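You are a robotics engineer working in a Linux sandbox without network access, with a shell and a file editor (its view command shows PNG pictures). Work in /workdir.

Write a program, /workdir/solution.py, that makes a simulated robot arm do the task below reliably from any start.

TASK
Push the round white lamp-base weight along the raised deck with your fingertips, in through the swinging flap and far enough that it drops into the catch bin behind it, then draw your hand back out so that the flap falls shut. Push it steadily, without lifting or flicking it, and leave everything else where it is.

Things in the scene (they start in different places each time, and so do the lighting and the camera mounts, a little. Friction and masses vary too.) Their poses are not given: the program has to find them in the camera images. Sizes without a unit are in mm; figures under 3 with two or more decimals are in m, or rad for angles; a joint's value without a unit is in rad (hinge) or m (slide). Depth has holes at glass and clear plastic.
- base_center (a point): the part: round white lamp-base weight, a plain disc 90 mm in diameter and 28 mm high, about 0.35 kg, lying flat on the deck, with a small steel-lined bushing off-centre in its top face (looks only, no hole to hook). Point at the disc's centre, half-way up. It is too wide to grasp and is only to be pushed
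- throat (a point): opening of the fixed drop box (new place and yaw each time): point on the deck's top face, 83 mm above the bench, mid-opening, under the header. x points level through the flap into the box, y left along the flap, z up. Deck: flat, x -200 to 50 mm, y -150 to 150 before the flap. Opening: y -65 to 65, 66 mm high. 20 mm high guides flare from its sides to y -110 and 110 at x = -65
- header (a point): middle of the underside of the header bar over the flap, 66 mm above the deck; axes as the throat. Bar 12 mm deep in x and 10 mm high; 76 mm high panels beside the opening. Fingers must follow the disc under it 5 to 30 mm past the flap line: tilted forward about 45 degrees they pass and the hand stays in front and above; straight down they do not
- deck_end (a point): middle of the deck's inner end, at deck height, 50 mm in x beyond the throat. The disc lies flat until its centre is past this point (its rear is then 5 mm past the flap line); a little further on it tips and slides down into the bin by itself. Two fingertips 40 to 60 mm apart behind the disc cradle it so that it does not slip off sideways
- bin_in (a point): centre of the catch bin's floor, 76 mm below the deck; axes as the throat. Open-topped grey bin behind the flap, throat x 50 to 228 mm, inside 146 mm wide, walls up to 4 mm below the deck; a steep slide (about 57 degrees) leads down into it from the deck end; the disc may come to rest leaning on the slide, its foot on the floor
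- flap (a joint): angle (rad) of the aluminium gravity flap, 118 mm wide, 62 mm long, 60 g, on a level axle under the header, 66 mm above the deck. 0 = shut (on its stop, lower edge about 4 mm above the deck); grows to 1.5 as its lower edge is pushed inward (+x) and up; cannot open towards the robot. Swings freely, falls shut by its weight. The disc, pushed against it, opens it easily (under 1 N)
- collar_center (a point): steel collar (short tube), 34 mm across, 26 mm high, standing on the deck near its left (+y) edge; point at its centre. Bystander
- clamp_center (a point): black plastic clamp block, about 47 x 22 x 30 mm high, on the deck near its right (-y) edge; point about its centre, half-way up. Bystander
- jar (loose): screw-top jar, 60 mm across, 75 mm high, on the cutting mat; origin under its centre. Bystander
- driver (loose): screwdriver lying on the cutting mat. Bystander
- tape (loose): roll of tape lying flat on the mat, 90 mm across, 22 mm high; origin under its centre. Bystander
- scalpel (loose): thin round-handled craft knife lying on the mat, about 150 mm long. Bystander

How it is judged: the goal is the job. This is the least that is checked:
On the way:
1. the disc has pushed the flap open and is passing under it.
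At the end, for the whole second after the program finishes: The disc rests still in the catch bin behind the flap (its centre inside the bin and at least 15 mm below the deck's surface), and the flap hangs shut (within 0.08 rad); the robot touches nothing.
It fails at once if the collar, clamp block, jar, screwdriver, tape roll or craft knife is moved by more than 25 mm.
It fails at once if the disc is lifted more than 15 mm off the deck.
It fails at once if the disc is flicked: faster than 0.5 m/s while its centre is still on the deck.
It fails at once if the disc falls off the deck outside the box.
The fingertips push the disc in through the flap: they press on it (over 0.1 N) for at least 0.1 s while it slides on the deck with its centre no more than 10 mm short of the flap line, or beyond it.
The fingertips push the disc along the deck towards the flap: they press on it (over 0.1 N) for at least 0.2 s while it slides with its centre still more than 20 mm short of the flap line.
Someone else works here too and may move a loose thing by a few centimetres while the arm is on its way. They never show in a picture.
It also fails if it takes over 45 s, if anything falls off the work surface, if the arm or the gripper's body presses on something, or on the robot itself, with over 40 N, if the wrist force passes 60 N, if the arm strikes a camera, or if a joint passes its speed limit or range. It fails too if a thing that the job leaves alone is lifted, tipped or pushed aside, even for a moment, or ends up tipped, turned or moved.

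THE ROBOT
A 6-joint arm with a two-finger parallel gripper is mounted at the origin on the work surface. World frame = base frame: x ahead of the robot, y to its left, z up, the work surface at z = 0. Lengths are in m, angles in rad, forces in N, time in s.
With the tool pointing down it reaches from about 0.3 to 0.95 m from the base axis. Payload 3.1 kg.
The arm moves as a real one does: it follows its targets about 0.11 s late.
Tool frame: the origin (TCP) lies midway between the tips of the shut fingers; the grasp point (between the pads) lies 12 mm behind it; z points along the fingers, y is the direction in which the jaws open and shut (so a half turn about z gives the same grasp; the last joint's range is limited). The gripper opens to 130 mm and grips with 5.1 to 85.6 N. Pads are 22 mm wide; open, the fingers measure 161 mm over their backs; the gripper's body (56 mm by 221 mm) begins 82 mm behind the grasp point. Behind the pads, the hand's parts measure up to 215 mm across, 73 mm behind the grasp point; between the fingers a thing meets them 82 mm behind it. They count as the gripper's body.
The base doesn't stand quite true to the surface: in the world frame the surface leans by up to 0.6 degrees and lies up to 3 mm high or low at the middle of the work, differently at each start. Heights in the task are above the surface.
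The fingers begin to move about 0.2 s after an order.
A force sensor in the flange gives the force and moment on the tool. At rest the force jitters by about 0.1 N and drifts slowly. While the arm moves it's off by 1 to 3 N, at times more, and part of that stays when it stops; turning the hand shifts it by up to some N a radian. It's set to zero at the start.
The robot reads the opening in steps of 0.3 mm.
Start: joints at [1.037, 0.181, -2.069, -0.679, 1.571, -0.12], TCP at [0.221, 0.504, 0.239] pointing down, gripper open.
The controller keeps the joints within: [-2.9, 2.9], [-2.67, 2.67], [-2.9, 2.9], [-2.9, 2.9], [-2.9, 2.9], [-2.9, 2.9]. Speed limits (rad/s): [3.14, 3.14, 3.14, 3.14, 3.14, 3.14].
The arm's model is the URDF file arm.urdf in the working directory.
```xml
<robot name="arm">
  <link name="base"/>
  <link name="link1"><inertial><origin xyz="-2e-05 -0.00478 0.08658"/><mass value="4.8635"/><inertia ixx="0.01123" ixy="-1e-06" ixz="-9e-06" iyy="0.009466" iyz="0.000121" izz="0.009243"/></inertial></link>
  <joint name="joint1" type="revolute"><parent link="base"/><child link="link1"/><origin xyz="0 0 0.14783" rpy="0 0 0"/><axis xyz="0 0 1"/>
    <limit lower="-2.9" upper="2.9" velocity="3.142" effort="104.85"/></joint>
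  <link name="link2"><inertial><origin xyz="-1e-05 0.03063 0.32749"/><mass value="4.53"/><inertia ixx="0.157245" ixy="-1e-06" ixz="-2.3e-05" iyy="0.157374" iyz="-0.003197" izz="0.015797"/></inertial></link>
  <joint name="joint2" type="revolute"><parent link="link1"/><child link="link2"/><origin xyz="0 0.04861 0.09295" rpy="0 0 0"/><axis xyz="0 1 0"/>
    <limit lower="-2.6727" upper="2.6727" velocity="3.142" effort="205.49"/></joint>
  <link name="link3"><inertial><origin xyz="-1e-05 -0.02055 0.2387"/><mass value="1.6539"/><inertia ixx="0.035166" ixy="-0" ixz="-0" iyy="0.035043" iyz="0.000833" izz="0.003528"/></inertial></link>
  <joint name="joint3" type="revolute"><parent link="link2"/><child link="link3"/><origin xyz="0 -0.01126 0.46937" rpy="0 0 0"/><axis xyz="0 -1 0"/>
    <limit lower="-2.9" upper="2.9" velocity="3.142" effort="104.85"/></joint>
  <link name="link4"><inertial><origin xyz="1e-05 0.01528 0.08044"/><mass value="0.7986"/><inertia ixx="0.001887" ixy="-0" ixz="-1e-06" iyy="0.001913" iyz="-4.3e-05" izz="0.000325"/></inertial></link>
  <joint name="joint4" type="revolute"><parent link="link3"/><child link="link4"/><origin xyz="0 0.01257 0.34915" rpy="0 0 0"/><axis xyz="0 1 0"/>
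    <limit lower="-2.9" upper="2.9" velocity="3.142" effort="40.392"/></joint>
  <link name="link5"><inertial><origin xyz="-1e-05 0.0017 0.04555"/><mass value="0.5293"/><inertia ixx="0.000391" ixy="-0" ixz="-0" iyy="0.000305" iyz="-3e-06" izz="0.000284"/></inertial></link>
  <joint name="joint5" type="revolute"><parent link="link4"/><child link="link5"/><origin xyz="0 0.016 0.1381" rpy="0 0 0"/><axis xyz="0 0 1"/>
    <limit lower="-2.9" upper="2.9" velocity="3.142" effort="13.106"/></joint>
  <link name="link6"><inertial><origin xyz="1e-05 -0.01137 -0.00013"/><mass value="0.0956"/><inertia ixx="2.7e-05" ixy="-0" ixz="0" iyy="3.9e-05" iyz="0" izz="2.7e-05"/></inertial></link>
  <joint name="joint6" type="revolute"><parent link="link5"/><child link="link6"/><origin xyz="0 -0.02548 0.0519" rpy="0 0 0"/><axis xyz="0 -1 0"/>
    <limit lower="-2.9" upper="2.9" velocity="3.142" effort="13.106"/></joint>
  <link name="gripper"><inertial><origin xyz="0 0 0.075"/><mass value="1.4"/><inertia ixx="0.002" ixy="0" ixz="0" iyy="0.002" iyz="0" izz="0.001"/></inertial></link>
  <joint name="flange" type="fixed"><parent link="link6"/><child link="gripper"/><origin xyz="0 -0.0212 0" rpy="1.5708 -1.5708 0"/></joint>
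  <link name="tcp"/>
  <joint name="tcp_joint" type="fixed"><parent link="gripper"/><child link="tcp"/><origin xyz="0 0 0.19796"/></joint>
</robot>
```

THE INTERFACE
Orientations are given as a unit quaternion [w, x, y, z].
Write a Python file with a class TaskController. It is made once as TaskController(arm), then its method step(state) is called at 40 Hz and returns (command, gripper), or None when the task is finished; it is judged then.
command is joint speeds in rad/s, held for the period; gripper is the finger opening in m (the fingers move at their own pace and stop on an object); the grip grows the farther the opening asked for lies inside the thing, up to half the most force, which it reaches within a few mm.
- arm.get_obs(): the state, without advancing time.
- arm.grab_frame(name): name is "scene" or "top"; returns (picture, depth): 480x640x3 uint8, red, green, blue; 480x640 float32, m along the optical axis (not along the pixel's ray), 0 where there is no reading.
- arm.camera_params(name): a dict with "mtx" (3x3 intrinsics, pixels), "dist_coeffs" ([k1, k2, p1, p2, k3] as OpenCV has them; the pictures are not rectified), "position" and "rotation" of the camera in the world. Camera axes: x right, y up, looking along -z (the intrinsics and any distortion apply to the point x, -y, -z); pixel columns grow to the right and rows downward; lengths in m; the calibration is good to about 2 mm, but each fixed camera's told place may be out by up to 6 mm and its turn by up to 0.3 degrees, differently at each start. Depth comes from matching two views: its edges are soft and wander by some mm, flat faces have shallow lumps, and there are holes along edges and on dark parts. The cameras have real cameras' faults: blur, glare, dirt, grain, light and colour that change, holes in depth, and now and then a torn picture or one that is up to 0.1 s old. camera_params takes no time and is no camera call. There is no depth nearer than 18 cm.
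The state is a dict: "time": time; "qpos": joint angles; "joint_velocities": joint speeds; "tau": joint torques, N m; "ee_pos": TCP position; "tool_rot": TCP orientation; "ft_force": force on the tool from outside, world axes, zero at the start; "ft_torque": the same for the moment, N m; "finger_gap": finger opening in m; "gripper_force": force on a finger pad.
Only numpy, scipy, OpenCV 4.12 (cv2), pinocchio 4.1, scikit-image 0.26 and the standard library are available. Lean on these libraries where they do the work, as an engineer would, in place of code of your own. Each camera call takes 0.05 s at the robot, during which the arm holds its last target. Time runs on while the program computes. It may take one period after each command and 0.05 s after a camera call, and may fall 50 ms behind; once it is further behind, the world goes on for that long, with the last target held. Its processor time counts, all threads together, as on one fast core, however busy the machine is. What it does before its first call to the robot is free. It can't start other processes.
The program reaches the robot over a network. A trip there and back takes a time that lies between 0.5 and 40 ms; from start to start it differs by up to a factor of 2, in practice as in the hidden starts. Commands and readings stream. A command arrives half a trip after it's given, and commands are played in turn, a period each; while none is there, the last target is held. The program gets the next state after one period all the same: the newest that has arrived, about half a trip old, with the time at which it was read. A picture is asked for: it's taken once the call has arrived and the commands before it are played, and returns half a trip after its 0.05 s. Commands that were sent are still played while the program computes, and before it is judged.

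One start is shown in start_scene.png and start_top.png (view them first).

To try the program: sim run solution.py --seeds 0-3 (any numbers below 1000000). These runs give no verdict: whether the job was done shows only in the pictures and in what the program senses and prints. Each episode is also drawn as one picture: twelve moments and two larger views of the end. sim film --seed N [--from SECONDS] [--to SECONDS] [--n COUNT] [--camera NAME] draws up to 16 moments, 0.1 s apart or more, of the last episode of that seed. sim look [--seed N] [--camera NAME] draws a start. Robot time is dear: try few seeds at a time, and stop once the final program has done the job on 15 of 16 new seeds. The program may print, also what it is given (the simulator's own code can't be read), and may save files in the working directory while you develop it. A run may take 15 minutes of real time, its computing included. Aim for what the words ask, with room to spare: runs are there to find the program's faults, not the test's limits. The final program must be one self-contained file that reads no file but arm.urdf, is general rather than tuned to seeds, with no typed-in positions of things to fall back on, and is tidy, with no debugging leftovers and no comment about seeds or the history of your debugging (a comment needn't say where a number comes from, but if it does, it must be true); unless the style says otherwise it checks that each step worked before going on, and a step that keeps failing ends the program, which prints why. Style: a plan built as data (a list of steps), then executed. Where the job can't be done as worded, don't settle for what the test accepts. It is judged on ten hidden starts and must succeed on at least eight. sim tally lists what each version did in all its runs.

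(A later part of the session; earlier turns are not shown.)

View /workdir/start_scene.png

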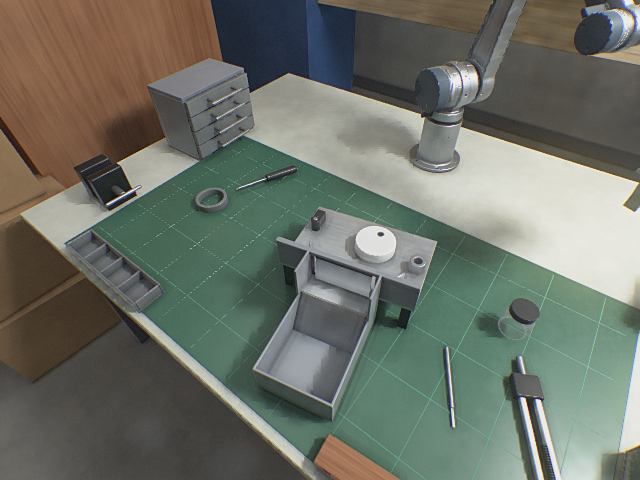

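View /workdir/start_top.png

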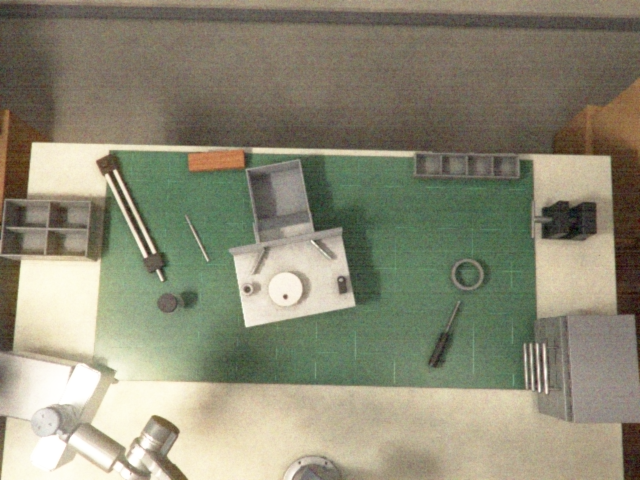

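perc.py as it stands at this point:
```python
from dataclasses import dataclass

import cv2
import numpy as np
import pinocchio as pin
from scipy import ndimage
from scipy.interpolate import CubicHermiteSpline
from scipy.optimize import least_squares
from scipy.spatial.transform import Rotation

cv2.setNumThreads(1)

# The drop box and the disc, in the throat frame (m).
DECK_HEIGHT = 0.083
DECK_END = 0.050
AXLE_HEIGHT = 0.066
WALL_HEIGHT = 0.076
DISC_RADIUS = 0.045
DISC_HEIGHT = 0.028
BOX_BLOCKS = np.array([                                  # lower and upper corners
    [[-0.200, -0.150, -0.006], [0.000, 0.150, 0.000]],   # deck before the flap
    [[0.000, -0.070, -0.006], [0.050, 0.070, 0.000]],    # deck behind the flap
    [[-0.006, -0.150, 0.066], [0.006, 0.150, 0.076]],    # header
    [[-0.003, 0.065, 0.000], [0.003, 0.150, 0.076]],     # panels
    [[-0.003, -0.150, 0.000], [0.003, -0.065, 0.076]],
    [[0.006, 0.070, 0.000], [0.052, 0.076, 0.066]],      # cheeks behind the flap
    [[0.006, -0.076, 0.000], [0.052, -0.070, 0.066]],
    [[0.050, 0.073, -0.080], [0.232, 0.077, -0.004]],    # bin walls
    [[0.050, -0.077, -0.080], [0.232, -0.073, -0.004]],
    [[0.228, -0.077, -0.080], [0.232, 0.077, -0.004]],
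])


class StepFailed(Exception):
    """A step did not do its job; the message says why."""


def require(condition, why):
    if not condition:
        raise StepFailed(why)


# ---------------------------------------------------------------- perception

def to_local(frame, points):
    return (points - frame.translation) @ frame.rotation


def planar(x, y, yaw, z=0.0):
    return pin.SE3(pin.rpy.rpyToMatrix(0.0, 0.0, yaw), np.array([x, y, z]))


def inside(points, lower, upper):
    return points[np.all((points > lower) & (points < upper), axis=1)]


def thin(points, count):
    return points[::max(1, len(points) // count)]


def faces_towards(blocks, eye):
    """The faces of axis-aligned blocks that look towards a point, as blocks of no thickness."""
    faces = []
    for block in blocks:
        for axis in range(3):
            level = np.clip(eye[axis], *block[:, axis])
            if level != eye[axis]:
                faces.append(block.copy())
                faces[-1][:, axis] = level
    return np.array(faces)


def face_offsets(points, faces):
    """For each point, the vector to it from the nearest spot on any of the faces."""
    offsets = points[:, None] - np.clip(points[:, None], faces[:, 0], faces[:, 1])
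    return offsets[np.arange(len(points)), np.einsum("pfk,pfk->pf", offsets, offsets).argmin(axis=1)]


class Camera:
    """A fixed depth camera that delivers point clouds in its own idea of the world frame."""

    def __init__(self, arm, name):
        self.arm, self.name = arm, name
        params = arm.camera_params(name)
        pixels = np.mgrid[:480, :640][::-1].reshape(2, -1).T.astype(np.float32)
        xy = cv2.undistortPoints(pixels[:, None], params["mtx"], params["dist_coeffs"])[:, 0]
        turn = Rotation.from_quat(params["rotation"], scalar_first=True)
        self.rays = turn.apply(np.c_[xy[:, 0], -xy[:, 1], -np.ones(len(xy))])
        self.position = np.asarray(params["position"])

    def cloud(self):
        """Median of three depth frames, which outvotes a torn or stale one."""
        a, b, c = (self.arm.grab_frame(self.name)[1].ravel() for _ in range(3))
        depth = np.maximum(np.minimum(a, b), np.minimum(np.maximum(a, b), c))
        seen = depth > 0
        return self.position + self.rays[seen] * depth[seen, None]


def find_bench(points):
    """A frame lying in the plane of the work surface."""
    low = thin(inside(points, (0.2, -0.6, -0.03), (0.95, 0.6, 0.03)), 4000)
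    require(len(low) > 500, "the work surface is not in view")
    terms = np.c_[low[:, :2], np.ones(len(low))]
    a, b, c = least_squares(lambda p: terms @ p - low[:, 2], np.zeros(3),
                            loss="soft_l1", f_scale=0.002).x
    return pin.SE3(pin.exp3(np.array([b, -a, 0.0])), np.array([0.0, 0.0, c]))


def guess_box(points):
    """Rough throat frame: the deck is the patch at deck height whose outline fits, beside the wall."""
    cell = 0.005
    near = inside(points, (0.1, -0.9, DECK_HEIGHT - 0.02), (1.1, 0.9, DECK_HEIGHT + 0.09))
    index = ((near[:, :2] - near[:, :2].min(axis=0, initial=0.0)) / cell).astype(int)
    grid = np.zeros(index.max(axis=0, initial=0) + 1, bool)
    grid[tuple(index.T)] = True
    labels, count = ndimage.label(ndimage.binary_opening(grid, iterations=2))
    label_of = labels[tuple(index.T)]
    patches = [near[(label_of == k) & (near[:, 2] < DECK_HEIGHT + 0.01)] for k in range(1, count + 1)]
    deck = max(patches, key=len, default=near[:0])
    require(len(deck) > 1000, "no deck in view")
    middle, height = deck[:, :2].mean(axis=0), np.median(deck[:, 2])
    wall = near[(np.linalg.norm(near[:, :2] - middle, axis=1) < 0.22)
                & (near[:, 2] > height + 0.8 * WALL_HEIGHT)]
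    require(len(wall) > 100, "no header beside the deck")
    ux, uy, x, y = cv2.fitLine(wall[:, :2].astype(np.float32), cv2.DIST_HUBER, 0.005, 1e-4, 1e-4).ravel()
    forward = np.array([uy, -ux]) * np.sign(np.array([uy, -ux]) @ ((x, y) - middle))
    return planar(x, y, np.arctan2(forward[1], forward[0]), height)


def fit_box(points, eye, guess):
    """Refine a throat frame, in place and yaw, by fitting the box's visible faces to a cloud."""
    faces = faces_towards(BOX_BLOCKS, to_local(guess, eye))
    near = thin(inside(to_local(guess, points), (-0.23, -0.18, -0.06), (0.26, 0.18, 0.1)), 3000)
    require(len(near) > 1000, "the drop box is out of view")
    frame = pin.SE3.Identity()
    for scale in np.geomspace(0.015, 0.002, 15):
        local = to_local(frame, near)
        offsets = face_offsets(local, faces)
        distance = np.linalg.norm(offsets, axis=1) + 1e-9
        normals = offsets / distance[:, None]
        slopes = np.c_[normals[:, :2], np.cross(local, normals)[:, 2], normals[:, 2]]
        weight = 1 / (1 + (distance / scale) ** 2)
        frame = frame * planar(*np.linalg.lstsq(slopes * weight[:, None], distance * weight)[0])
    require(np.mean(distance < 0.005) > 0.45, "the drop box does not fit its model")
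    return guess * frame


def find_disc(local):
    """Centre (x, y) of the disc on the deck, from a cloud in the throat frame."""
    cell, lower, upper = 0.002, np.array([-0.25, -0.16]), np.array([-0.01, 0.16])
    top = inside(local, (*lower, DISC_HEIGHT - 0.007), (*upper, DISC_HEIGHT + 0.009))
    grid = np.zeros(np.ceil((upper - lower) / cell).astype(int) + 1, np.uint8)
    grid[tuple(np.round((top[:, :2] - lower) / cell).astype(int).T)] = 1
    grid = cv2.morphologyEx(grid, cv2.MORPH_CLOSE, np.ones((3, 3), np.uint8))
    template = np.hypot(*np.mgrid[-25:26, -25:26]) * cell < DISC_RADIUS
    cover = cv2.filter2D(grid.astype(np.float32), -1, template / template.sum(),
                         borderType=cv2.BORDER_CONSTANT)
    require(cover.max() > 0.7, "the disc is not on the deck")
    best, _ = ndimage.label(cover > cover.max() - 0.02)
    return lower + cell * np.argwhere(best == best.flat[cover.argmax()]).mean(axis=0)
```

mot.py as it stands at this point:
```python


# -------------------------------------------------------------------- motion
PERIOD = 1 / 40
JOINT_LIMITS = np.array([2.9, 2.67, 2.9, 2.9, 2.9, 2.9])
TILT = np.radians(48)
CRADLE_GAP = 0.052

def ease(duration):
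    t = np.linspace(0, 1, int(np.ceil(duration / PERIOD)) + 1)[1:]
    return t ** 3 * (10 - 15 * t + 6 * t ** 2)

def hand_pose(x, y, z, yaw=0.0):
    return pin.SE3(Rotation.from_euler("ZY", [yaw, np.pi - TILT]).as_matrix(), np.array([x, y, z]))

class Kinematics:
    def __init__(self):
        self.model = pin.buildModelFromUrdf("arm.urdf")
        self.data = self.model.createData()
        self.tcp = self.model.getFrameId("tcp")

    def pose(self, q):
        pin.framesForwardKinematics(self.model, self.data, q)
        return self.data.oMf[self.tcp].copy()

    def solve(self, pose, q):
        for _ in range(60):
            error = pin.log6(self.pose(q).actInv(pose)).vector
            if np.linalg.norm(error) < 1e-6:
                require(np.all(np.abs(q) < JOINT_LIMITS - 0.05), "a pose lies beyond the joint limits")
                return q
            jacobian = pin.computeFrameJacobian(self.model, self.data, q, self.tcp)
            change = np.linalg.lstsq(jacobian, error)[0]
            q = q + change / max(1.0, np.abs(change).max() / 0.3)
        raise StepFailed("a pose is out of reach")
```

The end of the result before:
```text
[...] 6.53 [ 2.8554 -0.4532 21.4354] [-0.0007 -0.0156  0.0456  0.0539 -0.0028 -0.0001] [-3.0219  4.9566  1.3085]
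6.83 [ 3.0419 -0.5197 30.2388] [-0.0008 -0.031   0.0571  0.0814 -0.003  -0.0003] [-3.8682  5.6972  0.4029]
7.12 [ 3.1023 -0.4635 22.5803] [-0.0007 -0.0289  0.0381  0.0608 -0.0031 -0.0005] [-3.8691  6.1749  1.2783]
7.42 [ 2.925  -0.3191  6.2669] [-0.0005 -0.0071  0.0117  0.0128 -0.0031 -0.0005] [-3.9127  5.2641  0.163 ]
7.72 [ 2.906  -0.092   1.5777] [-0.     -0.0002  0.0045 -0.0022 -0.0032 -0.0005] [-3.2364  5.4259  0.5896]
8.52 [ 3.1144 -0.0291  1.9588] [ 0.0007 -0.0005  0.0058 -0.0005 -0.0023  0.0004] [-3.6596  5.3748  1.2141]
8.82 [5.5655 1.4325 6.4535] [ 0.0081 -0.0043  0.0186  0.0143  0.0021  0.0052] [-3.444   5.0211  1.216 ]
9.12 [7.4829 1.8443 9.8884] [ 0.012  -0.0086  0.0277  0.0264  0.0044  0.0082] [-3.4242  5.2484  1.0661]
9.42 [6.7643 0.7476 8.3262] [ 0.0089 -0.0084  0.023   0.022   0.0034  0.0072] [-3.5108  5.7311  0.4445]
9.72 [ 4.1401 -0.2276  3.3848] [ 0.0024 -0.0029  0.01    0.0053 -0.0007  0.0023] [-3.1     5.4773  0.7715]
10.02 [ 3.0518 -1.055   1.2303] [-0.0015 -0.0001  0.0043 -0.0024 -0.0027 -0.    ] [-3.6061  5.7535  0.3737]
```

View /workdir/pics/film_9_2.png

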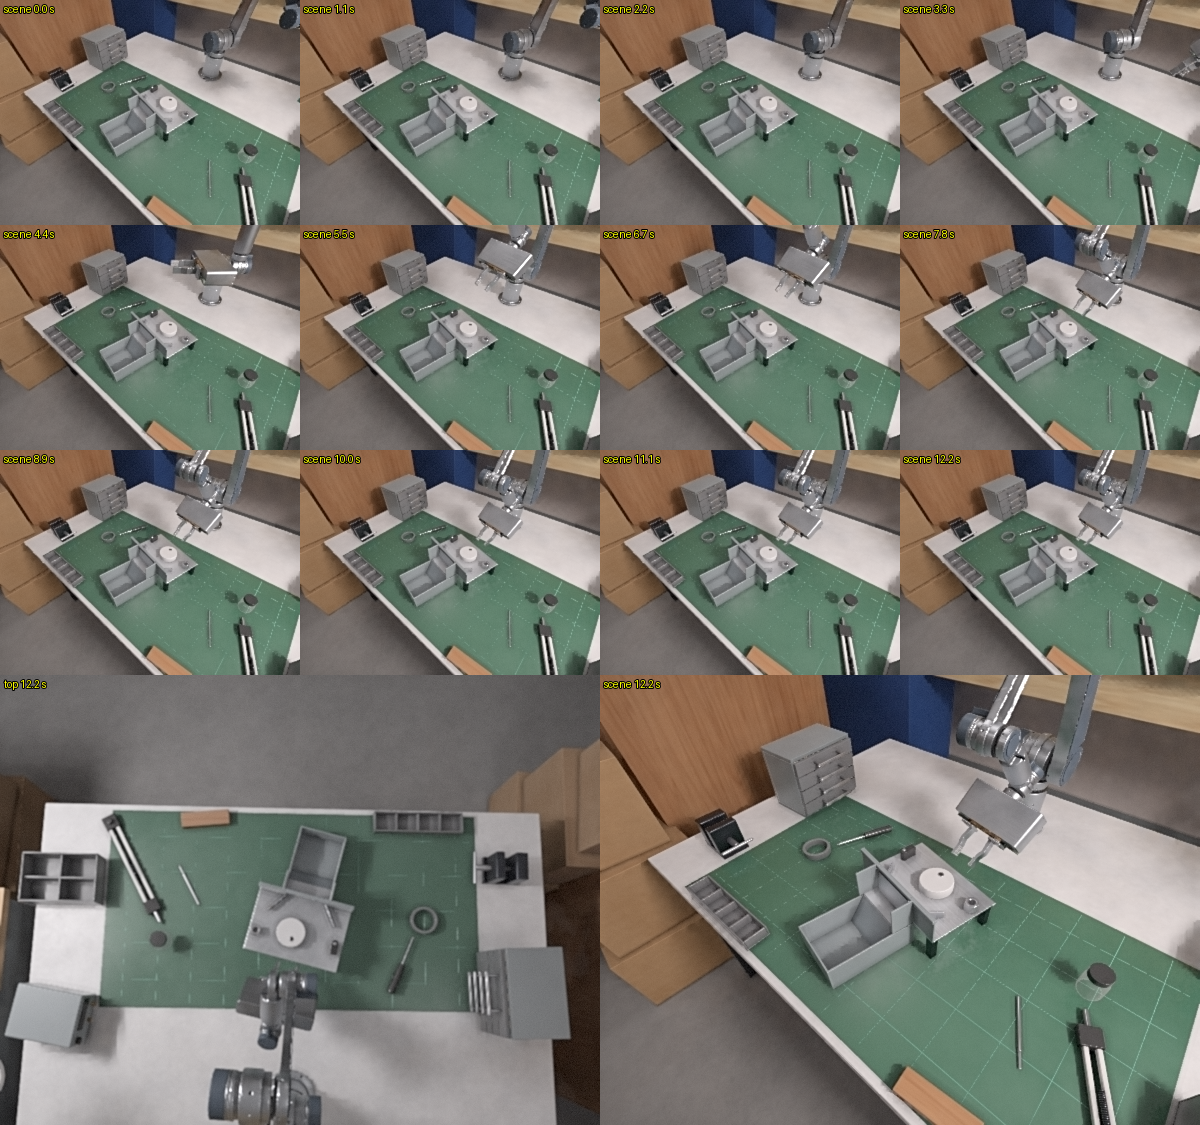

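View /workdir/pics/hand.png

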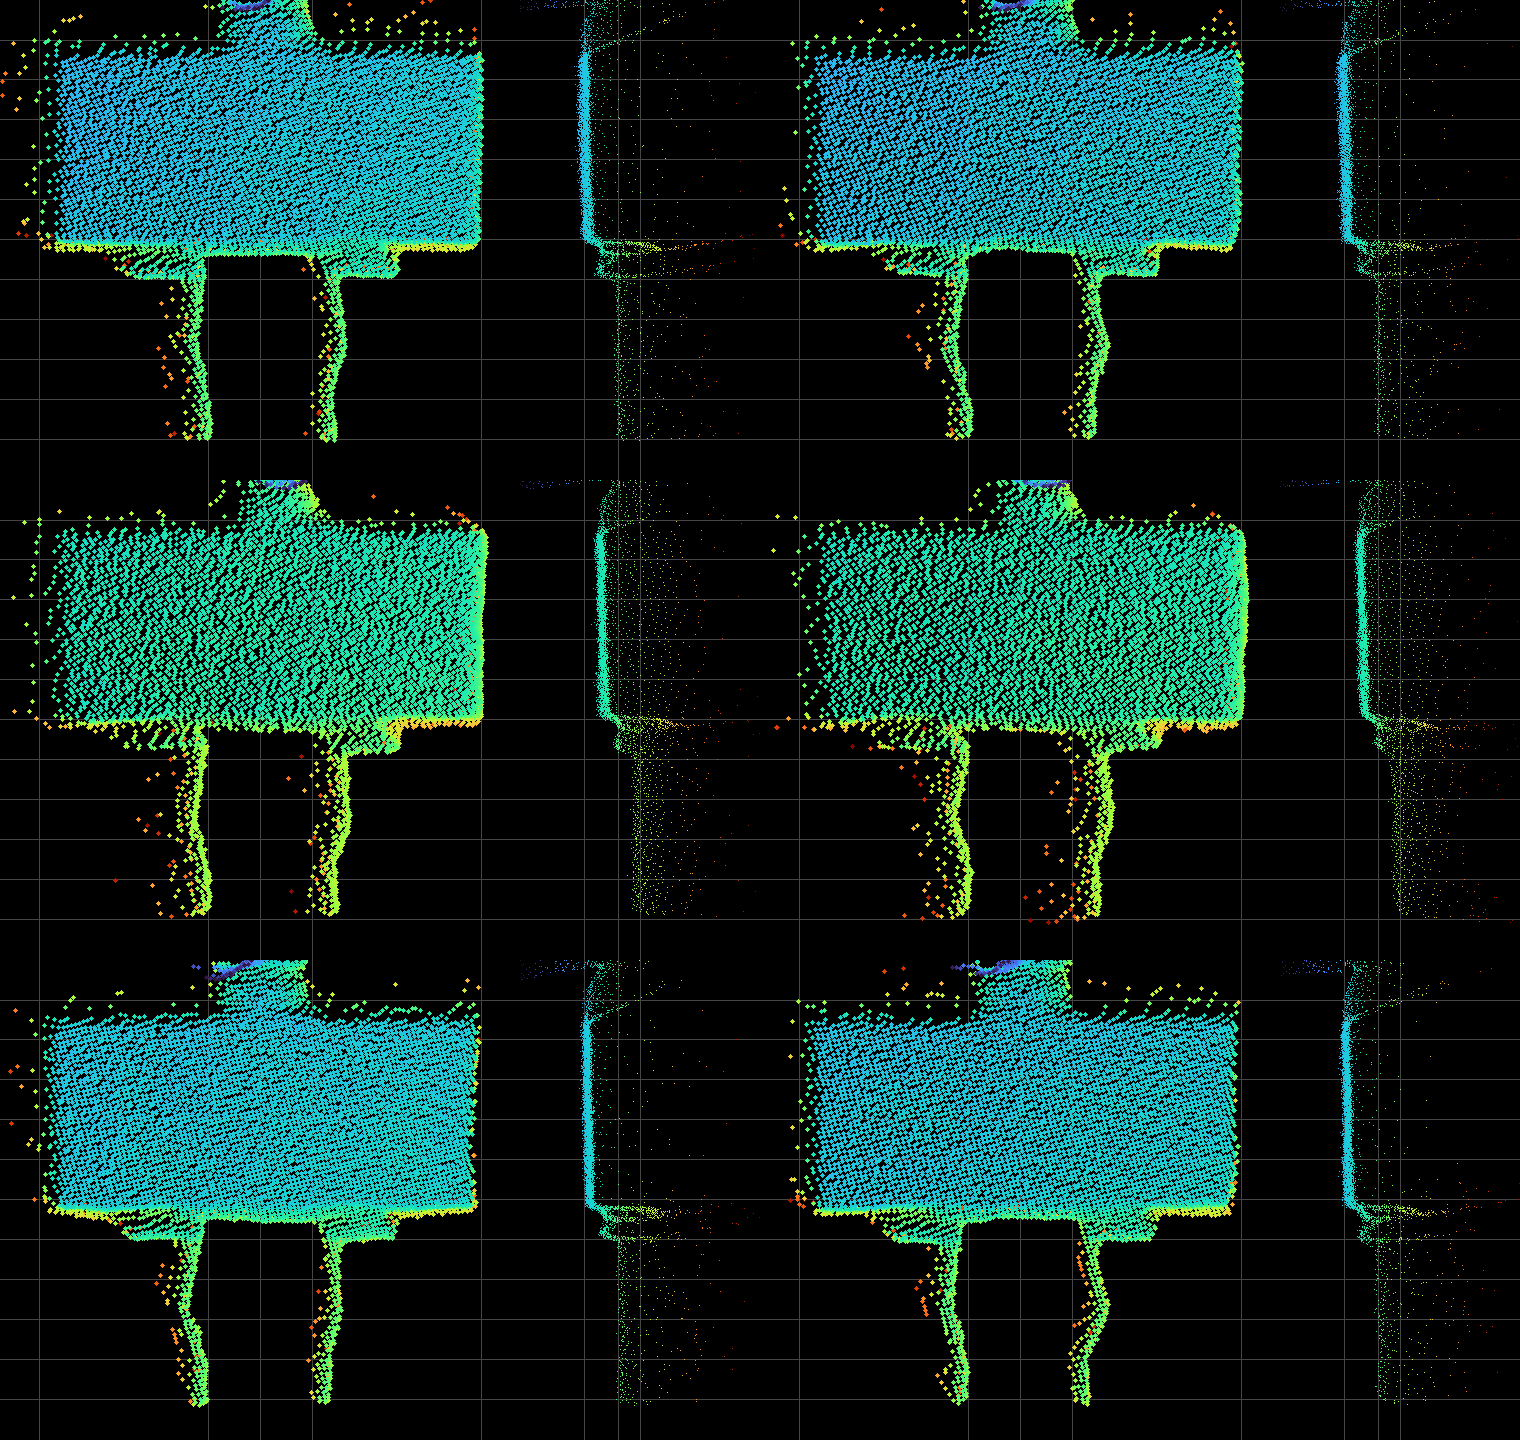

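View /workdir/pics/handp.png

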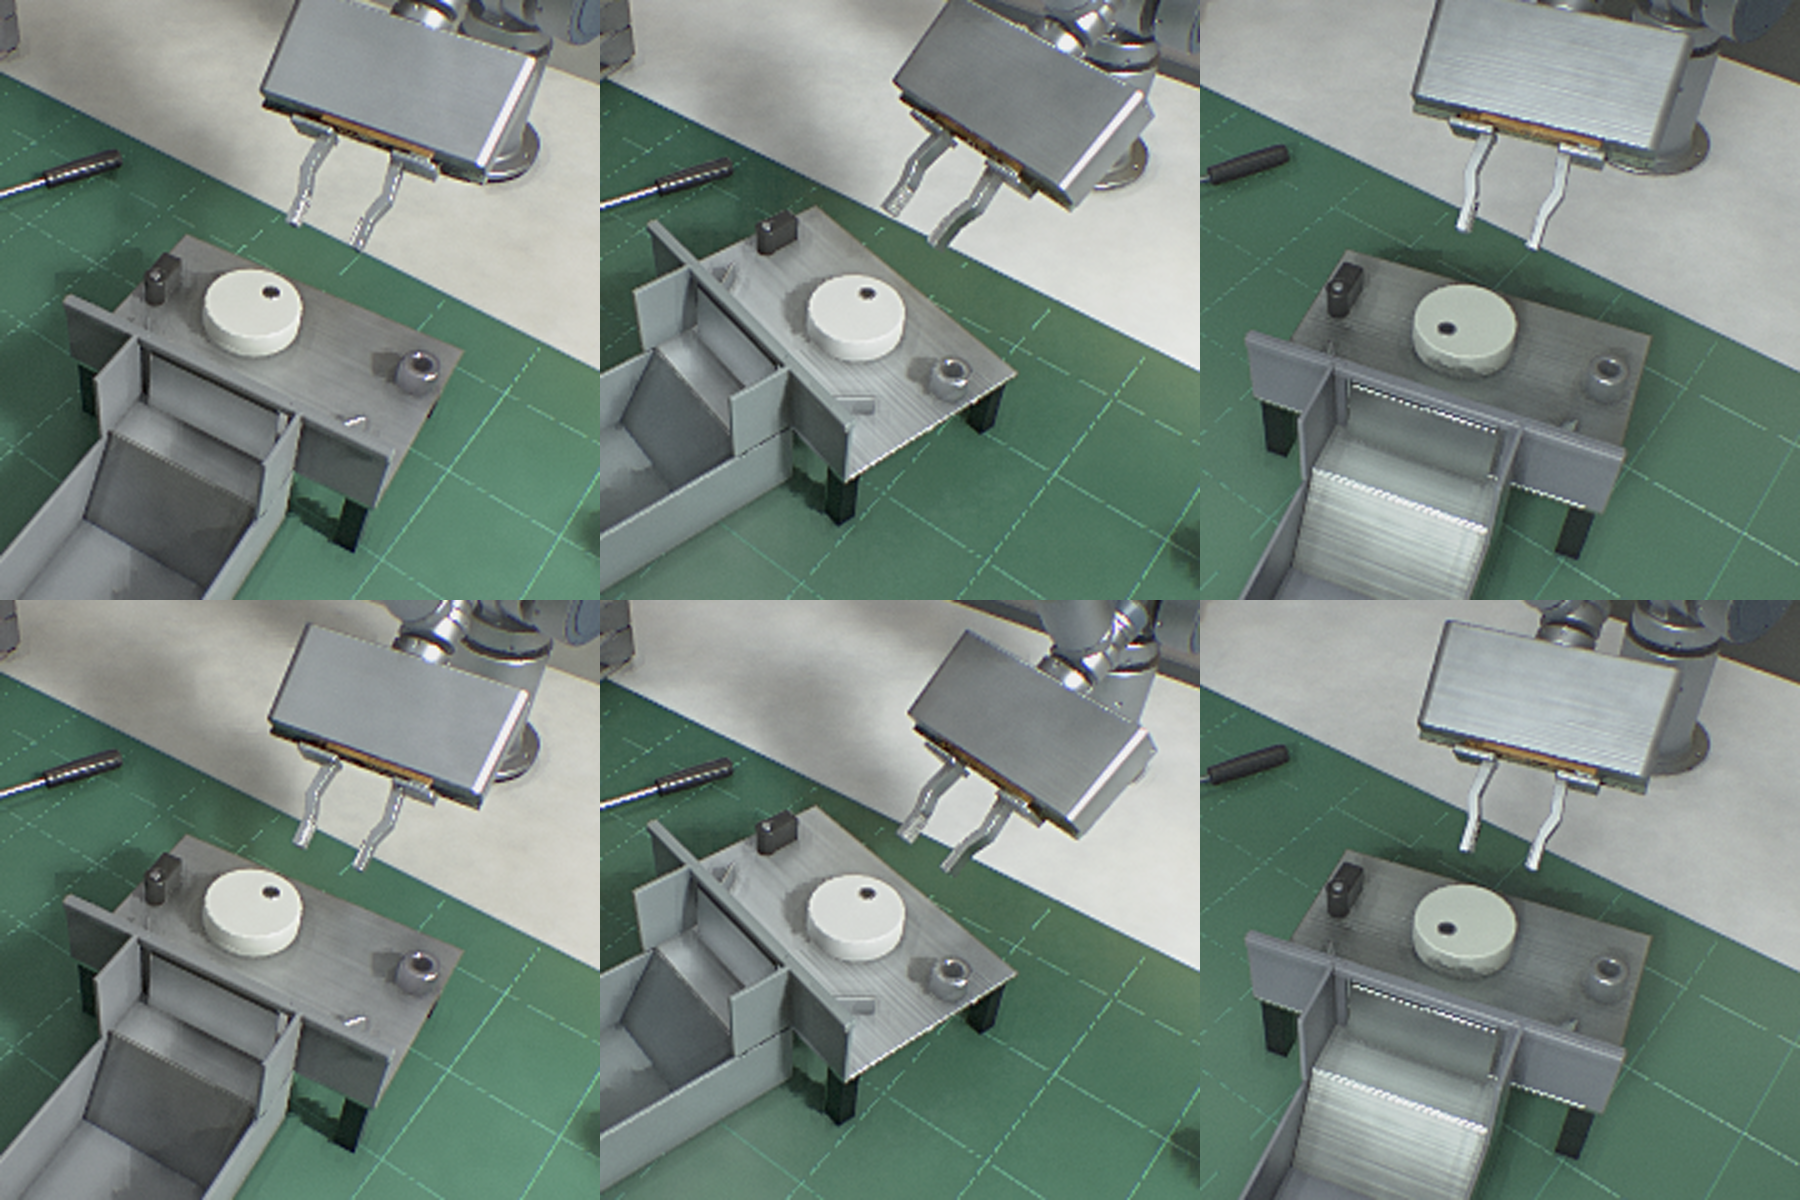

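```bash
cd /workdir; cat > solution.py <<'E'
"""Push the lamp-base weight along the deck and through the flap into the catch bin.

Both cameras locate the drop box by fitting its known shape to their depth images. The scene
camera then sees the gripper's body above the deck, which ties its picture to the arm. The hand,
tilted forward with its fingers apart as a cradle, pushes the disc through in one steady stroke.
PLAN, near the end of the file, lists the steps; TaskController executes it.
"""
from collections import Counter, deque
from dataclasses import dataclass
from typing import Callable, Optional

import cv2
import numpy as np
import pinocchio as pin
from scipy import ndimage
from scipy.spatial.transform import Rotation, Slerp

# The drop box and the disc, in the throat frame (m). Blocks are [lower corner, upper corner].
DECK_HEIGHT = 0.083
DECK_END = 0.050
BIN_DEPTH = 0.076
SLIDE_SLOPE = np.tan(np.radians(57))
AXLE_HEIGHT = 0.066
WALL_HEIGHT = 0.076
DISC_RADIUS = 0.045
DISC_HEIGHT = 0.028
BOX_BLOCKS = np.array([
    [[-0.200, -0.150, -0.006], [0.000, 0.150, 0.000]],   # deck before the flap
    [[0.000, -0.070, -0.006], [0.050, 0.070, 0.000]],    # deck behind the flap
    [[-0.006, -0.150, 0.066], [0.006, 0.150, 0.076]],    # header
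    [[-0.003, 0.065, 0.000], [0.003, 0.150, 0.076]],     # panels
    [[-0.003, -0.150, 0.000], [0.003, -0.065, 0.076]],
    [[0.006, 0.070, 0.000], [0.052, 0.076, 0.066]],      # cheeks behind the flap
    [[0.006, -0.076, 0.000], [0.052, -0.070, 0.066]],
    [[0.050, 0.073, -0.080], [0.232, 0.077, -0.004]],    # bin walls
    [[0.050, -0.077, -0.080], [0.232, -0.073, -0.004]],
    [[0.228, -0.077, -0.080], [0.232, 0.077, -0.004]],
])

# The hand, in the tool frame (m).
CRADLE_GAP = 0.052
PAD_WIDTH = 0.022
HAND_BLOCKS = np.array([
    [[-0.028, -0.110, -0.196], [0.028, 0.110, -0.099]],                            # housing
    [[-0.011, CRADLE_GAP / 2, -0.030], [0.011, CRADLE_GAP / 2 + 0.009, 0.0]],      # fingertips
    [[-0.011, -CRADLE_GAP / 2 - 0.009, -0.030], [0.011, -CRADLE_GAP / 2, 0.0]],
])

# The push. Heights are those of the TCP above the deck; x values are in the throat frame.
TILT = np.radians(48)               # of the fingers, forward from straight down
MAX_STEER = np.radians(12)          # hand yaw that keeps the fingertips within the disc's width
CRADLE_REACH = (np.sqrt(DISC_RADIUS ** 2 - (CRADLE_GAP / 2) ** 2)
                + PAD_WIDTH / 2 * np.cos(TILT))          # from the TCP to a cradled disc's centre
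PUSH_HEIGHT = DISC_HEIGHT / 2
HOVER_HEIGHT = 0.060
TRANSIT_HEIGHT = 0.220
RUN_UP = 0.020                      # room between fingertips and disc on the way down
CENTRED_X = -0.015                  # the disc is on the centre line from here on
DROP_X = DECK_END + 0.012           # where the stroke takes the disc's centre
LAST_DROP_X = DECK_END + 0.020      # as far as the header leaves room for
CLEAR_X = -0.080                    # the TCP may rise from here without meeting the header

# The arm.
PERIOD = 1 / 40
JOINT_LIMITS = np.array([2.9, 2.67, 2.9, 2.9, 2.9, 2.9])
PUSH_POSTURE = np.array([0.0, 0.4, -2.0, 1.4, -1.57, 0.0])   # wrist turned over, elbow up
SWING_SPEED = 1.5                   # rad/s
FREE_SPEED = 0.12                   # m/s
EXIT_SPEED = 0.06
CONTACT_SPEED = 0.03
FREE_FORCE = 20.0                   # N, change of force that stops a move
CONTACT_FORCE = 10.0
MAX_TRIES = 3
LAST_RETRY_TIME = 33.0              # s


class StepFailed(Exception):
    """A step did not do its job; the message says why."""


def require(condition, why):
    if not condition:
        raise StepFailed(why)


# ------------------------------------------------------------------ geometry

def planar(x, y, yaw, z=0.0):
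    return pin.SE3(pin.rpy.rpyToMatrix(0.0, 0.0, yaw), np.array([x, y, z]))


def shifted(frame, offset):
    return pin.SE3(frame.rotation, frame.translation + offset)


def to_local(frame, points):
    return (points - frame.translation) @ frame.rotation


def inside(points, lower, upper):
    return points[np.all((points > lower) & (points < upper), axis=1)]


def thin(points, count):
    return points[::max(1, len(points) // count)]


# ---------------------------------------------------------------- perception

class Camera:
    """A fixed depth camera that delivers point clouds in its own idea of the world frame."""

    def __init__(self, arm, name):
        self.arm, self.name = arm, name
        params = arm.camera_params(name)
        pixels = np.mgrid[:480, :640][::-1].reshape(2, -1).T.astype(np.float32)
        xy = cv2.undistortPoints(pixels[:, None], params["mtx"], params["dist_coeffs"])[:, 0]
        turn = Rotation.from_quat(params["rotation"], scalar_first=True)
        self.rays = turn.apply(np.c_[xy[:, 0], -xy[:, 1], -np.ones(len(xy))])
        self.position = np.asarray(params["position"])
        self.throat = None          # the throat frame as this camera sees it

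    def cloud(self):
        """Median of three depth frames, which outvotes a torn or stale one."""
        a, b, c = (self.arm.grab_frame(self.name)[1].ravel() for _ in range(3))
        depth = np.maximum(np.minimum(a, b), np.minimum(np.maximum(a, b), c))
        seen = depth > 0
        return self.position + self.rays[seen] * depth[seen, None]

    def box_cloud(self):
        return to_local(self.throat, self.cloud())


def faces_towards(blocks, eye):
    """The faces of axis-aligned blocks that look towards a point, as blocks of no thickness."""
    faces = []
    for block in blocks:
        for axis in range(3):
            level = np.clip(eye[axis], *block[:, axis])
            if level != eye[axis]:
                faces.append(block.copy())
                faces[-1][:, axis] = level
    return np.array(faces)


def fit_blocks(name, blocks, guess, points, eye, fit_yaw):
    """Refine the frame of a shape by robustly fitting its visible faces to a cloud."""
    faces = faces_towards(blocks, to_local(guess, eye))
    near = inside(to_local(guess, points),
                  blocks.min(axis=(0, 1)) + (-0.03, -0.03, 0.0 if not fit_yaw else 0.02),
                  blocks.max(axis=(0, 1)) + 0.03)
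    require(len(near) > 1000, f"the {name} is out of view")
    near = thin(near, 3000)
    frame = pin.SE3.Identity()
    for scale in np.geomspace(0.02, 0.002, 20):
        local = to_local(frame, near)
        offsets = local[:, None] - np.clip(local[:, None], faces[:, 0], faces[:, 1])
        offsets = offsets[np.arange(len(local)), np.einsum("pfk,pfk->pf", offsets, offsets).argmin(axis=1)]
        distance = np.linalg.norm(offsets, axis=1) + 1e-9
        normals = offsets / distance[:, None]
        slopes = np.c_[normals[:, :2], fit_yaw * np.cross(local, normals)[:, 2], normals[:, 2]]
        weight = 1 / (1 + (distance / scale) ** 2)
        frame = frame * planar(*np.linalg.lstsq(slopes * weight[:, None], distance * weight)[0])
    require(np.mean(distance < 0.005) > 0.45, f"the {name} does not fit its model")
    return guess * frame


def find_bench(points):
    """A frame lying in the plane of the work surface."""
    low = thin(inside(points, (0.2, -0.6, -0.03), (0.95, 0.6, 0.03)), 4000)
    require(len(low) > 500, "the work surface is out of view")
    terms = np.c_[low[:, :2], np.ones(len(low))]
    a, b, c = least_squares(lambda p: terms @ p - low[:, 2], np.zeros(3), loss="soft_l1", f_scale=0.002).x
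    return pin.SE3(pin.exp3(np.array([b, -a, 0.0])), np.array([0.0, 0.0, c]))


def guess_throat(points):
    """Rough throat frame from a cloud in the bench frame: mid-wall, beside the largest raised deck."""
    cell, lower, upper = 0.005, np.array([0.1, -0.9]), np.array([1.1, 0.9])
    raised = inside(points, (*lower, DECK_HEIGHT - 0.015), (*upper, DECK_HEIGHT + WALL_HEIGHT + 0.015))
    level = raised[raised[:, 2] < DECK_HEIGHT + 0.01]
    grid, cells = rasterise(level, lower, upper, cell)
    labels = ndimage.label(ndimage.binary_opening(grid, iterations=2))[0][cells]
    require(np.count_nonzero(labels) > 1000, "no deck in view")
    deck = level[labels == np.bincount(labels[labels > 0]).argmax()]
    middle, height = deck[:, :2].mean(axis=0), np.median(deck[:, 2])
    wall = raised[(np.linalg.norm(raised[:, :2] - middle, axis=1) < 0.24)
                  & (raised[:, 2] > height + 0.8 * WALL_HEIGHT), :2]
    require(len(wall) > 100, "no header beside the deck")
    along, spot = cv2.fitLine(wall.astype(np.float32), cv2.DIST_HUBER, 0.005, 1e-4, 1e-4).reshape(2, 2)
    spot = spot + along * np.percentile((wall - spot) @ along, (1, 99)).mean()
    forward = np.array([along[1], -along[0]])
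    forward *= np.sign(forward @ (spot - middle))
    return planar(*spot.astype(float), float(np.arctan2(forward[1], forward[0])), height)


def rasterise(points, lower, upper, cell):
    """Occupancy grid of points seen from above, and the cell of each point."""
    grid = np.zeros(np.ceil((upper - lower) / cell).astype(int) + 1, bool)
    cells = tuple(np.round((points[:, :2] - lower) / cell).astype(int).T)
    grid[cells] = True
    return grid, cells


def find_disc(local):
    """Centre (x, y) of the disc on the deck, from a cloud in the throat frame."""
    cell, lower, upper = 0.002, np.array([-0.25, -0.16]), np.array([-0.01, 0.16])
    top = inside(local, (*lower, DISC_HEIGHT - 0.007), (*upper, DISC_HEIGHT + 0.009))
    grid = ndimage.binary_closing(rasterise(top, lower, upper, cell)[0], np.ones((3, 3)))
    template = np.hypot(*np.mgrid[-25:26, -25:26]) * cell < DISC_RADIUS
    cover = cv2.filter2D(grid.astype(np.float32), -1, template / template.sum(),
                         borderType=cv2.BORDER_CONSTANT)
    require(cover.max() > 0.7, "the disc is not to be seen on the deck")
    best = ndimage.label(cover > cover.max() - 0.02)[0]
    return lower + cell * np.argwhere(best == best.flat[cover.argmax()]).mean(axis=0)


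def bin_contents(local):
    """The points of a throat-frame cloud that stand clear of the bin's slide, floor and walls."""
    points = inside(local, (DECK_END + 0.01, -0.062, -BIN_DEPTH), (0.215, 0.062, 0.04))
    bottom = np.maximum(-BIN_DEPTH, -SLIDE_SLOPE * (points[:, 0] - DECK_END))
    return points[points[:, 2] > bottom + 0.018]


def flap_lean(local):
    """Lean of the flap's back from a throat-frame cloud; only its changes are flap angles."""
    back = inside(local, (-0.005, -0.045, 0.010), (DECK_END + 0.01, 0.045, 0.040))
    require(len(back) > 50, "the flap is not hanging in the opening")
    return np.median(np.arctan2(back[:, 0], AXLE_HEIGHT - back[:, 2]))


# -------------------------------------------------------------------- motion

class Robot:
    """Kinematics and force-guarded moves. A move is a generator of joint speeds, one a period."""

    def __init__(self):
        self.model = pin.buildModelFromUrdf("arm.urdf")
        self.data = self.model.createData()
        self.tcp = self.model.getFrameId("tcp")
        self.state = None
        self.forces = deque(maxlen=3)
        self.goal = None            # where the last move was meant to end

    def update(self, state):
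        self.state = state
        self.forces.append(state["ft_force"])

    def pose(self, q=None):
        pin.framesForwardKinematics(self.model, self.data, self.state["qpos"] if q is None else q)
        return self.data.oMf[self.tcp].copy()

    def solve(self, pose, q):
        """Joint angles for a pose, on the same branch as q."""
        for _ in range(60):
            error = pin.log6(self.pose(q).actInv(pose)).vector
            if np.linalg.norm(error) < 1e-6:
                require(np.all(np.abs(q) < JOINT_LIMITS - 0.05), "a pose lies beyond the joint limits")
                return q
            change = np.linalg.lstsq(pin.computeFrameJacobian(self.model, self.data, q, self.tcp), error)[0]
            q = q + change / max(1.0, np.abs(change).max() / 0.3)
        raise StepFailed("a pose is out of reach")

    def wait(self, duration):
        for _ in range(round(duration / PERIOD)):
            yield np.zeros(6)

    def follow(self, path, ramp, max_force):
        """Play joint angles a period apart, rounded over `ramp` seconds, and let the arm settle."""
        self.goal = self.pose(path[-1])
        width = round(ramp / PERIOD)
        path = ndimage.uniform_filter1d(np.pad(path, ((width // 2 + 1,) * 2, (0, 0)), mode="edge"),
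                                        width, axis=0, mode="nearest")
        path = np.pad(path, ((0, round(0.4 / PERIOD)), (0, 0)), mode="edge")
        at_rest = np.mean(self.forces, axis=0)
        for k in range(1, len(path)):
            yield (path[k] - path[k - 1]) / PERIOD
            force = np.linalg.norm(np.mean(self.forces, axis=0) - at_rest)
            if force > max_force:
                # The target runs ahead of the arm: take that lead back to unload the contact.
                back = np.clip((path[max(0, k - 12)] - path[k]) / (4 * PERIOD), -0.5, 0.5)
                yield from [back] * 4
                yield from self.wait(0.4)
                raise StepFailed(f"the hand met {force:.0f} N of resistance")

    def swing(self, pose, posture):
        """Move in joint space to a pose on the branch of `posture`."""
        start, end = self.state["qpos"], self.solve(pose, posture)
        count = int(np.abs(end - start).max() / SWING_SPEED / PERIOD) + 2
        yield from self.follow(np.linspace(start, end, count), 0.9, FREE_FORCE)

    def glide(self, poses, speed, max_force):
        """Move the TCP through poses in straight lines at a steady speed."""
        poses = [self.pose(), *poses]
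        places = np.array([pose.translation for pose in poses])
        turns = Rotation.from_matrix([pose.rotation for pose in poses])
        lengths = np.maximum(np.linalg.norm(np.diff(places, axis=0), axis=1),
                             0.2 * (turns[:-1].inv() * turns[1:]).magnitude())
        knots = np.r_[0.0, np.cumsum(lengths + 1e-6)]
        marks = np.linspace(0.0, knots[-1], int(knots[-1] / speed / PERIOD) + 2)
        path = [self.state["qpos"]]
        for turn, place in zip(Slerp(knots, turns)(marks[1:]).as_matrix(),
                               make_interp_spline(knots, places, k=1)(marks[1:])):
            path.append(self.solve(pin.SE3(turn, place), path[-1]))
        yield from self.follow(np.array(path), 0.4, max_force)


# ------------------------------------------------------------------- the job

class Job:
    """What is known of the scene, with the actions (generators) and checks that the plan uses."""

    def __init__(self, arm, robot):
        self.robot = robot
        self.top, self.scene = Camera(arm, "top"), Camera(arm, "scene")
        self.throat = None          # the throat frame in the arm's coordinates
        self.disc = None            # (x, y) in the throat frame
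        self.empty_bin = None       # how many stray points the empty bin shows
        self.shut_lean = None

    def cradle(self, centre, steer=0.0, height=PUSH_HEIGHT):
        """The hand's pose for cradling a disc with this centre."""
        hand = pin.SE3(pin.rpy.rpyToMatrix(0.0, np.pi - TILT, 0.0), np.array([-CRADLE_REACH, 0.0, height]))
        return self.throat * planar(*centre, steer) * hand

    def behind_disc(self, room, height):
        """The hand's pose some way behind the disc, turned part-way towards the opening."""
        heading = np.arctan2(-self.disc[1], max(CENTRED_X - self.disc[0], 0.03))
        steer = np.clip(heading / 2, -MAX_STEER, MAX_STEER)
        return self.cradle(self.disc - room * np.array([np.cos(steer), np.sin(steer)]), steer, height)

    def see_disc(self):
        return find_disc(np.vstack([self.top.box_cloud(), self.scene.box_cloud()]))

    def disc_in_bin(self, local):
        contents = bin_contents(local)
        return len(contents) > self.empty_bin + 300 and np.median(contents[:, 2]) < -0.010

    # Actions

    def survey(self):
        clouds = []
        for camera in (self.top, self.scene):
            points = camera.cloud()
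            bench = find_bench(points)
            guess = bench * guess_throat(to_local(bench, points))
            camera.throat = fit_blocks("drop box", BOX_BLOCKS, guess, points, camera.position, fit_yaw=True)
            clouds.append(to_local(camera.throat, points))
        self.throat = self.scene.throat
        self.disc = find_disc(np.vstack(clouds))
        self.empty_bin = len(bin_contents(clouds[-1]))
        self.shut_lean = flap_lean(clouds[-1])
        yield from self.robot.wait(0.1)

    def rise(self):
        here = self.robot.pose()
        lift = max(0.0, self.throat.translation[2] + TRANSIT_HEIGHT + 0.05 - here.translation[2])
        yield from self.robot.glide([shifted(here, (0.0, 0.0, lift))], FREE_SPEED, FREE_FORCE)

    def swing_in(self):
        yield from self.robot.swing(self.behind_disc(RUN_UP, TRANSIT_HEIGHT), PUSH_POSTURE)

    def hover(self):
        yield from self.robot.glide([self.behind_disc(RUN_UP, HOVER_HEIGHT)], FREE_SPEED, FREE_FORCE)

    def calibrate(self):
        hand = self.robot.pose()
        seen = fit_blocks("hand", HAND_BLOCKS, hand, self.scene.cloud(), self.scene.position, fit_yaw=False)
        self.throat = shifted(self.scene.throat, hand.translation - seen.translation)
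        yield from self.robot.wait(0.1)

    def aim(self):
        self.disc = self.see_disc()
        yield from self.hover()

    def lower(self):
        yield from self.robot.glide([self.behind_disc(RUN_UP, PUSH_HEIGHT)], CONTACT_SPEED, CONTACT_FORCE)

    def push(self):
        stroke = [self.behind_disc(-0.005, PUSH_HEIGHT), self.cradle((CENTRED_X, 0.0)), self.cradle((DROP_X, 0.0))]
        yield from self.robot.glide(stroke, CONTACT_SPEED, CONTACT_FORCE)

    def let_drop(self):
        yield from self.robot.wait(0.4)
        if not self.disc_in_bin(self.scene.box_cloud()):
            yield from self.robot.glide([self.cradle((LAST_DROP_X, 0.0))], CONTACT_SPEED, CONTACT_FORCE)
            yield from self.robot.wait(0.6)

    def withdraw(self):
        """Straight back until clear of header and disc, then up."""
        here = self.robot.pose()
        x, _, z = to_local(self.throat, here.translation)
        back = shifted(here, self.throat.rotation[:, 0] * min(CLEAR_X - x, -0.01))
        up = shifted(back, (0.0, 0.0, HOVER_HEIGHT - z))
        yield from self.robot.glide([back, up], EXIT_SPEED, CONTACT_FORCE)

    def pause(self):
        yield from self.robot.wait(0.5)

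    # Checks

    def check_cameras_agree(self):
        between = self.top.throat.actInv(self.scene.throat)
        require(np.linalg.norm(between.translation) < 0.035 and np.linalg.norm(pin.log3(between.rotation)) < 0.08,
                "the cameras disagree about the drop box")

    def check_arrived(self):
        miss = np.linalg.norm(self.robot.pose().translation - self.robot.goal.translation)
        require(miss < 0.006, f"the hand stopped {1000 * miss:.0f} mm from its goal")

    def check_cradle_ready(self):
        self.check_arrived()
        require(abs(self.robot.state["finger_gap"] - CRADLE_GAP) < 0.004, "the fingers are not at the cradle gap")

    def check_calibration(self):
        correction = np.linalg.norm(self.throat.translation - self.scene.throat.translation)
        require(correction < 0.022, f"a camera error of {1000 * correction:.0f} mm is not credible")

    def check_behind_disc(self):
        self.check_arrived()
        moved = np.linalg.norm(self.see_disc() - self.disc)
        require(moved < 0.008, f"the disc has moved by {1000 * moved:.0f} mm")

    def check_dropped(self):
        require(self.disc_in_bin(self.scene.box_cloud()), "the disc is not in the bin")

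    def check_finished(self):
        local = self.scene.box_cloud()
        require(self.disc_in_bin(local), "the disc is not in the bin")
        angle = flap_lean(local) - self.shut_lean
        require(abs(angle) < 0.06, f"the flap stands {angle:.2f} rad open")


@dataclass(frozen=True)
class Step:
    name: str
    action: Callable
    check: Callable
    recover: Optional[Callable] = None      # makes the hand safe after a failure
    retry_from: Optional[str] = None        # the step to go back to; by default this one


PLAN = [
    Step("survey", Job.survey, Job.check_cameras_agree),
    Step("rise", Job.rise, Job.check_arrived),
    Step("swing in", Job.swing_in, Job.check_cradle_ready),
    Step("hover", Job.hover, Job.check_arrived),
    Step("calibrate", Job.calibrate, Job.check_calibration),
    Step("aim", Job.aim, Job.check_arrived),
    Step("lower", Job.lower, Job.check_behind_disc, recover=Job.hover, retry_from="aim"),
    Step("push", Job.push, Job.check_arrived, recover=Job.withdraw, retry_from="aim"),
    Step("let drop", Job.let_drop, Job.check_dropped, recover=Job.withdraw, retry_from="aim"),
    Step("withdraw", Job.withdraw, Job.check_arrived),
    Step("confirm", Job.pause, Job.check_finished),
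]


class TaskController:
    def __init__(self, arm):
        self.robot = Robot()
        self.commands = self.execute(PLAN, Job(arm, self.robot))

    def step(self, state):
        self.robot.update(state)
        speeds = next(self.commands, None)
        return None if speeds is None else (speeds, CRADLE_GAP)

    def execute(self, plan, job):
        names = [step.name for step in plan]
        failures = Counter()
        index = 0
        while index < len(plan):
            step = plan[index]
            try:
                yield from step.action(job)
                step.check(job)
                index += 1
            except StepFailed as failure:
                print(f"'{step.name}' failed: {failure}")
                failures[step.name] += 1
                try:
                    yield from (step.recover or Job.pause)(job)
                    require(failures[step.name] < MAX_TRIES, f"it failed {MAX_TRIES} times")
                    require(self.robot.state["time"] < LAST_RETRY_TIME, "no time is left to try again")
                except StepFailed as reason:
                    print(f"Giving up at '{step.name}': {reason}")
                    return
                index = names.index(step.retry_from or step.name)
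        print("Done: the disc is in the bin and the flap is shut.")
E
sed -i 's/^from scipy.spatial.transform import Rotation, Slerp/from scipy.interpolate import make_interp_spline\nfrom scipy.optimize import least_squares\n&/' solution.py
python - <<'E'
s=open('solution.py').read()
s=s.replace('''    near = inside(to_local(guess, points),
                  blocks.min(axis=(0, 1)) + (-0.03, -0.03, 0.0 if not fit_yaw else 0.02),
                  blocks.max(axis=(0, 1)) + 0.03)
''','''    near = inside(to_local(guess, points), *region)
''').replace("def fit_blocks(name, blocks, guess,","def fit_blocks(name, blocks, region, guess,")
s=s.replace('''-0.004]],
])
''','''-0.004]],
])
BOX_REGION = (-0.23, -0.18, -0.06), (0.26, 0.18, 0.10)   # holds the box but not the bench
''').replace('''0.0]],
])
''','''0.0]],
])
HAND_REGION = (-0.05, -0.13, -0.19), (0.03, 0.13, 0.02)  # holds the hand but not the wrist
''')
s=s.replace('''fit_blocks("drop box", BOX_BLOCKS, guess, points, camera.position, fit_yaw=True)''','''fit_blocks("drop box", BOX_BLOCKS, BOX_REGION, guess,
                                       points, camera.position, fit_yaw=True)''')
s=s.replace('''fit_blocks("hand", HAND_BLOCKS, hand, self.scene.cloud(), self.scene.position, fit_yaw=False)''','''fit_blocks("hand", HAND_BLOCKS, HAND_REGION, hand,
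                          self.scene.cloud(), self.scene.position, fit_yaw=False)''')
open('solution.py','w').write(s)
E
cat > t5.py <<'E'
from solution import *
import pickle,glob,time,itertools
np.set_printoptions(precision=1,suppress=True,linewidth=150)
class A:
    def __init__(s,d): s.d=d; s.i=itertools.count()
    def camera_params(s,n): return s.d[n+'_p']
    def grab_frame(s,n): return s.d[n][next(s.i)%3]
if __name__=='__main__':
 for f in sorted(glob.glob('data/[gh]_*')):
    d=pickle.load(open(f,'rb'));lk=d.get('looks',[d]);a=A(lk[0]);r=Robot();j=Job(a,r);t=time.time()
    list(j.survey());j.check_cameras_agree();b=j.top.throat.actInv(j.scene.throat)
    print('top',j.top.throat.translation*1e3,'scene',j.throat.translation*1e3,np.degrees(pin.log3(b.rotation)),'disc',j.disc*1e3,find_disc(j.top.box_cloud())*1e3,find_disc(j.scene.box_cloud())*1e3,j.empty_bin,round(j.shut_lean,3),round(time.time()-t,2))
    for l in lk[1:]:
        a.d=l;r.update(l['obs']);list(j.calibrate())
        print('    cal',j.throat.translation*1e3,'disc',j.see_disc()*1e3,round(flap_lean(j.scene.box_cloud()),3),len(bin_contents(j.scene.box_cloud())))
        L=to_local(shifted(r.pose(),j.scene.throat.translation-j.throat.translation),j.scene.cloud())
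        Fc=inside(L,(-.031,-.13,-.19),(-.025,.13,-.08));tp=inside(L,(-.015,-.05,-.03),(.0,.05,.02))
        print('       face y',np.percentile(Fc[:,1],(1,99))*1e3,'z',np.percentile(Fc[:,2],99)*1e3,'tip z',np.percentile(tp[:,2],97)*1e3,'y',np.median(tp[tp[:,1]>0,1])*1e3,np.median(tp[tp[:,1]<0,1])*1e3,'x',np.percentile(tp[:,0],20)*1e3)
E
python t5.py
```

```text
top [628.7  49.5  85.5] scene [629.   55.8  81.2] [ 0.1 -0.1  0.1] disc [-124.  -33.] [-123.9  -33.7] [-122.7  -32.2] 22 0.253 0.3
top [628.3 -39.5  85.5] scene [616.8 -39.   75.6] [ 0.2  0.3 -0. ] disc [-115.7   18.9] [-116.9   16.8] [-115.3   20.2] 43 0.252 0.28
top [627.3 102.1  81.9] scene [632.9  90.1  80.1] [-0.1 -0.  -0.3] disc [-126.   -5.] [-129.3   -4.9] [-125.8   -4.3] 23 0.255 0.27
top [641.5 -44.2  84.8] scene [631.5 -47.4  90.7] [0.  0.3 0.3] disc [-107.4   34. ] [-108.   30.] [-107.1   35.3] 46 0.222 0.3
top [646.7   3.7  77.6] scene [645.1   2.1  88. ] [0.  0.2 1.4] disc [-116.   -10.6] [-116.5  -14.5] [-114.4   -9. ] 39 0.256 0.27
top [645.4  61.5  75.2] scene [644.6  60.   85.5] [-0.2  0.2  0.6] disc [-138.2   -8.3] [-141.4   -8.6] [-136.   -8.] 36 0.241 0.28
top [628.7  49.5  85.5] scene [629.   55.8  81.2] [ 0.1 -0.1  0.1] disc [-124.  -33.] [-123.9  -33.7] [-122.7  -32.2] 22 0.253 0.29
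    cal [628.3  56.3  83. ] disc [-124.  -33.] 0.251 31
       face y [-97.1 105.3] z -101.80249610549404 tip z -2.314779323013199 y 35.322380114799046 -27.046594975339563 x -11.31671786572012
    cal [628.3  56.9  82.7] disc [-124.3  -32.6] 0.25 25
       face y [-97.2 105.7] z -101.56457322278735 tip z -3.886122607699124 y 37.32289871898942 -26.63984946812702 x -11.7328841243477
top [628.3 -39.5  85.5] scene [616.8 -39.   75.6] [ 0.2  0.3 -0. ] disc [-115.7   18.9] [-116.9   16.8] [-115.3   20.2] 43 0.252 0.29
    cal [622.5 -40.7  82.5] disc [-116.6   20. ] 0.246 42
       face y [-96.5 105.8] z -102.6959667267794 tip z -3.9424503607042496 y 36.46299760518689 -27.236773253307014 x -11.016213215501006
    cal [621.7 -41.4  83.2] disc [-115.   20.] 0.243 37
       face y [-96.4 105.1] z -103.28536215690374 tip z -4.768584385658409 y 36.928867357200076 -27.742065388669857 x -10.588196660144876
top [627.3 102.1  81.9] scene [632.9  90.1  80.1] [-0.1 -0.  -0.3] disc [-126.   -5.] [-129.3   -4.9] [-125.8   -4.3] 23 0.255 0.28
    cal [630.4  92.7  84.4] disc [-126.    -4.6] 0.258 25
       face y [-96.5 105.8] z -101.26665418343104 tip z -2.736394176188842 y 36.22404543815906 -26.258597981250308 x -11.618200538442762
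    cal [630.   92.5  84.3] disc [-126.    -4.6] 0.256 14
       face y [-95.6 105.7] z -101.60331585966678 tip z -3.8868435552848624 y 35.14460760907266 -25.800053167970624 x -11.58263306591339
```

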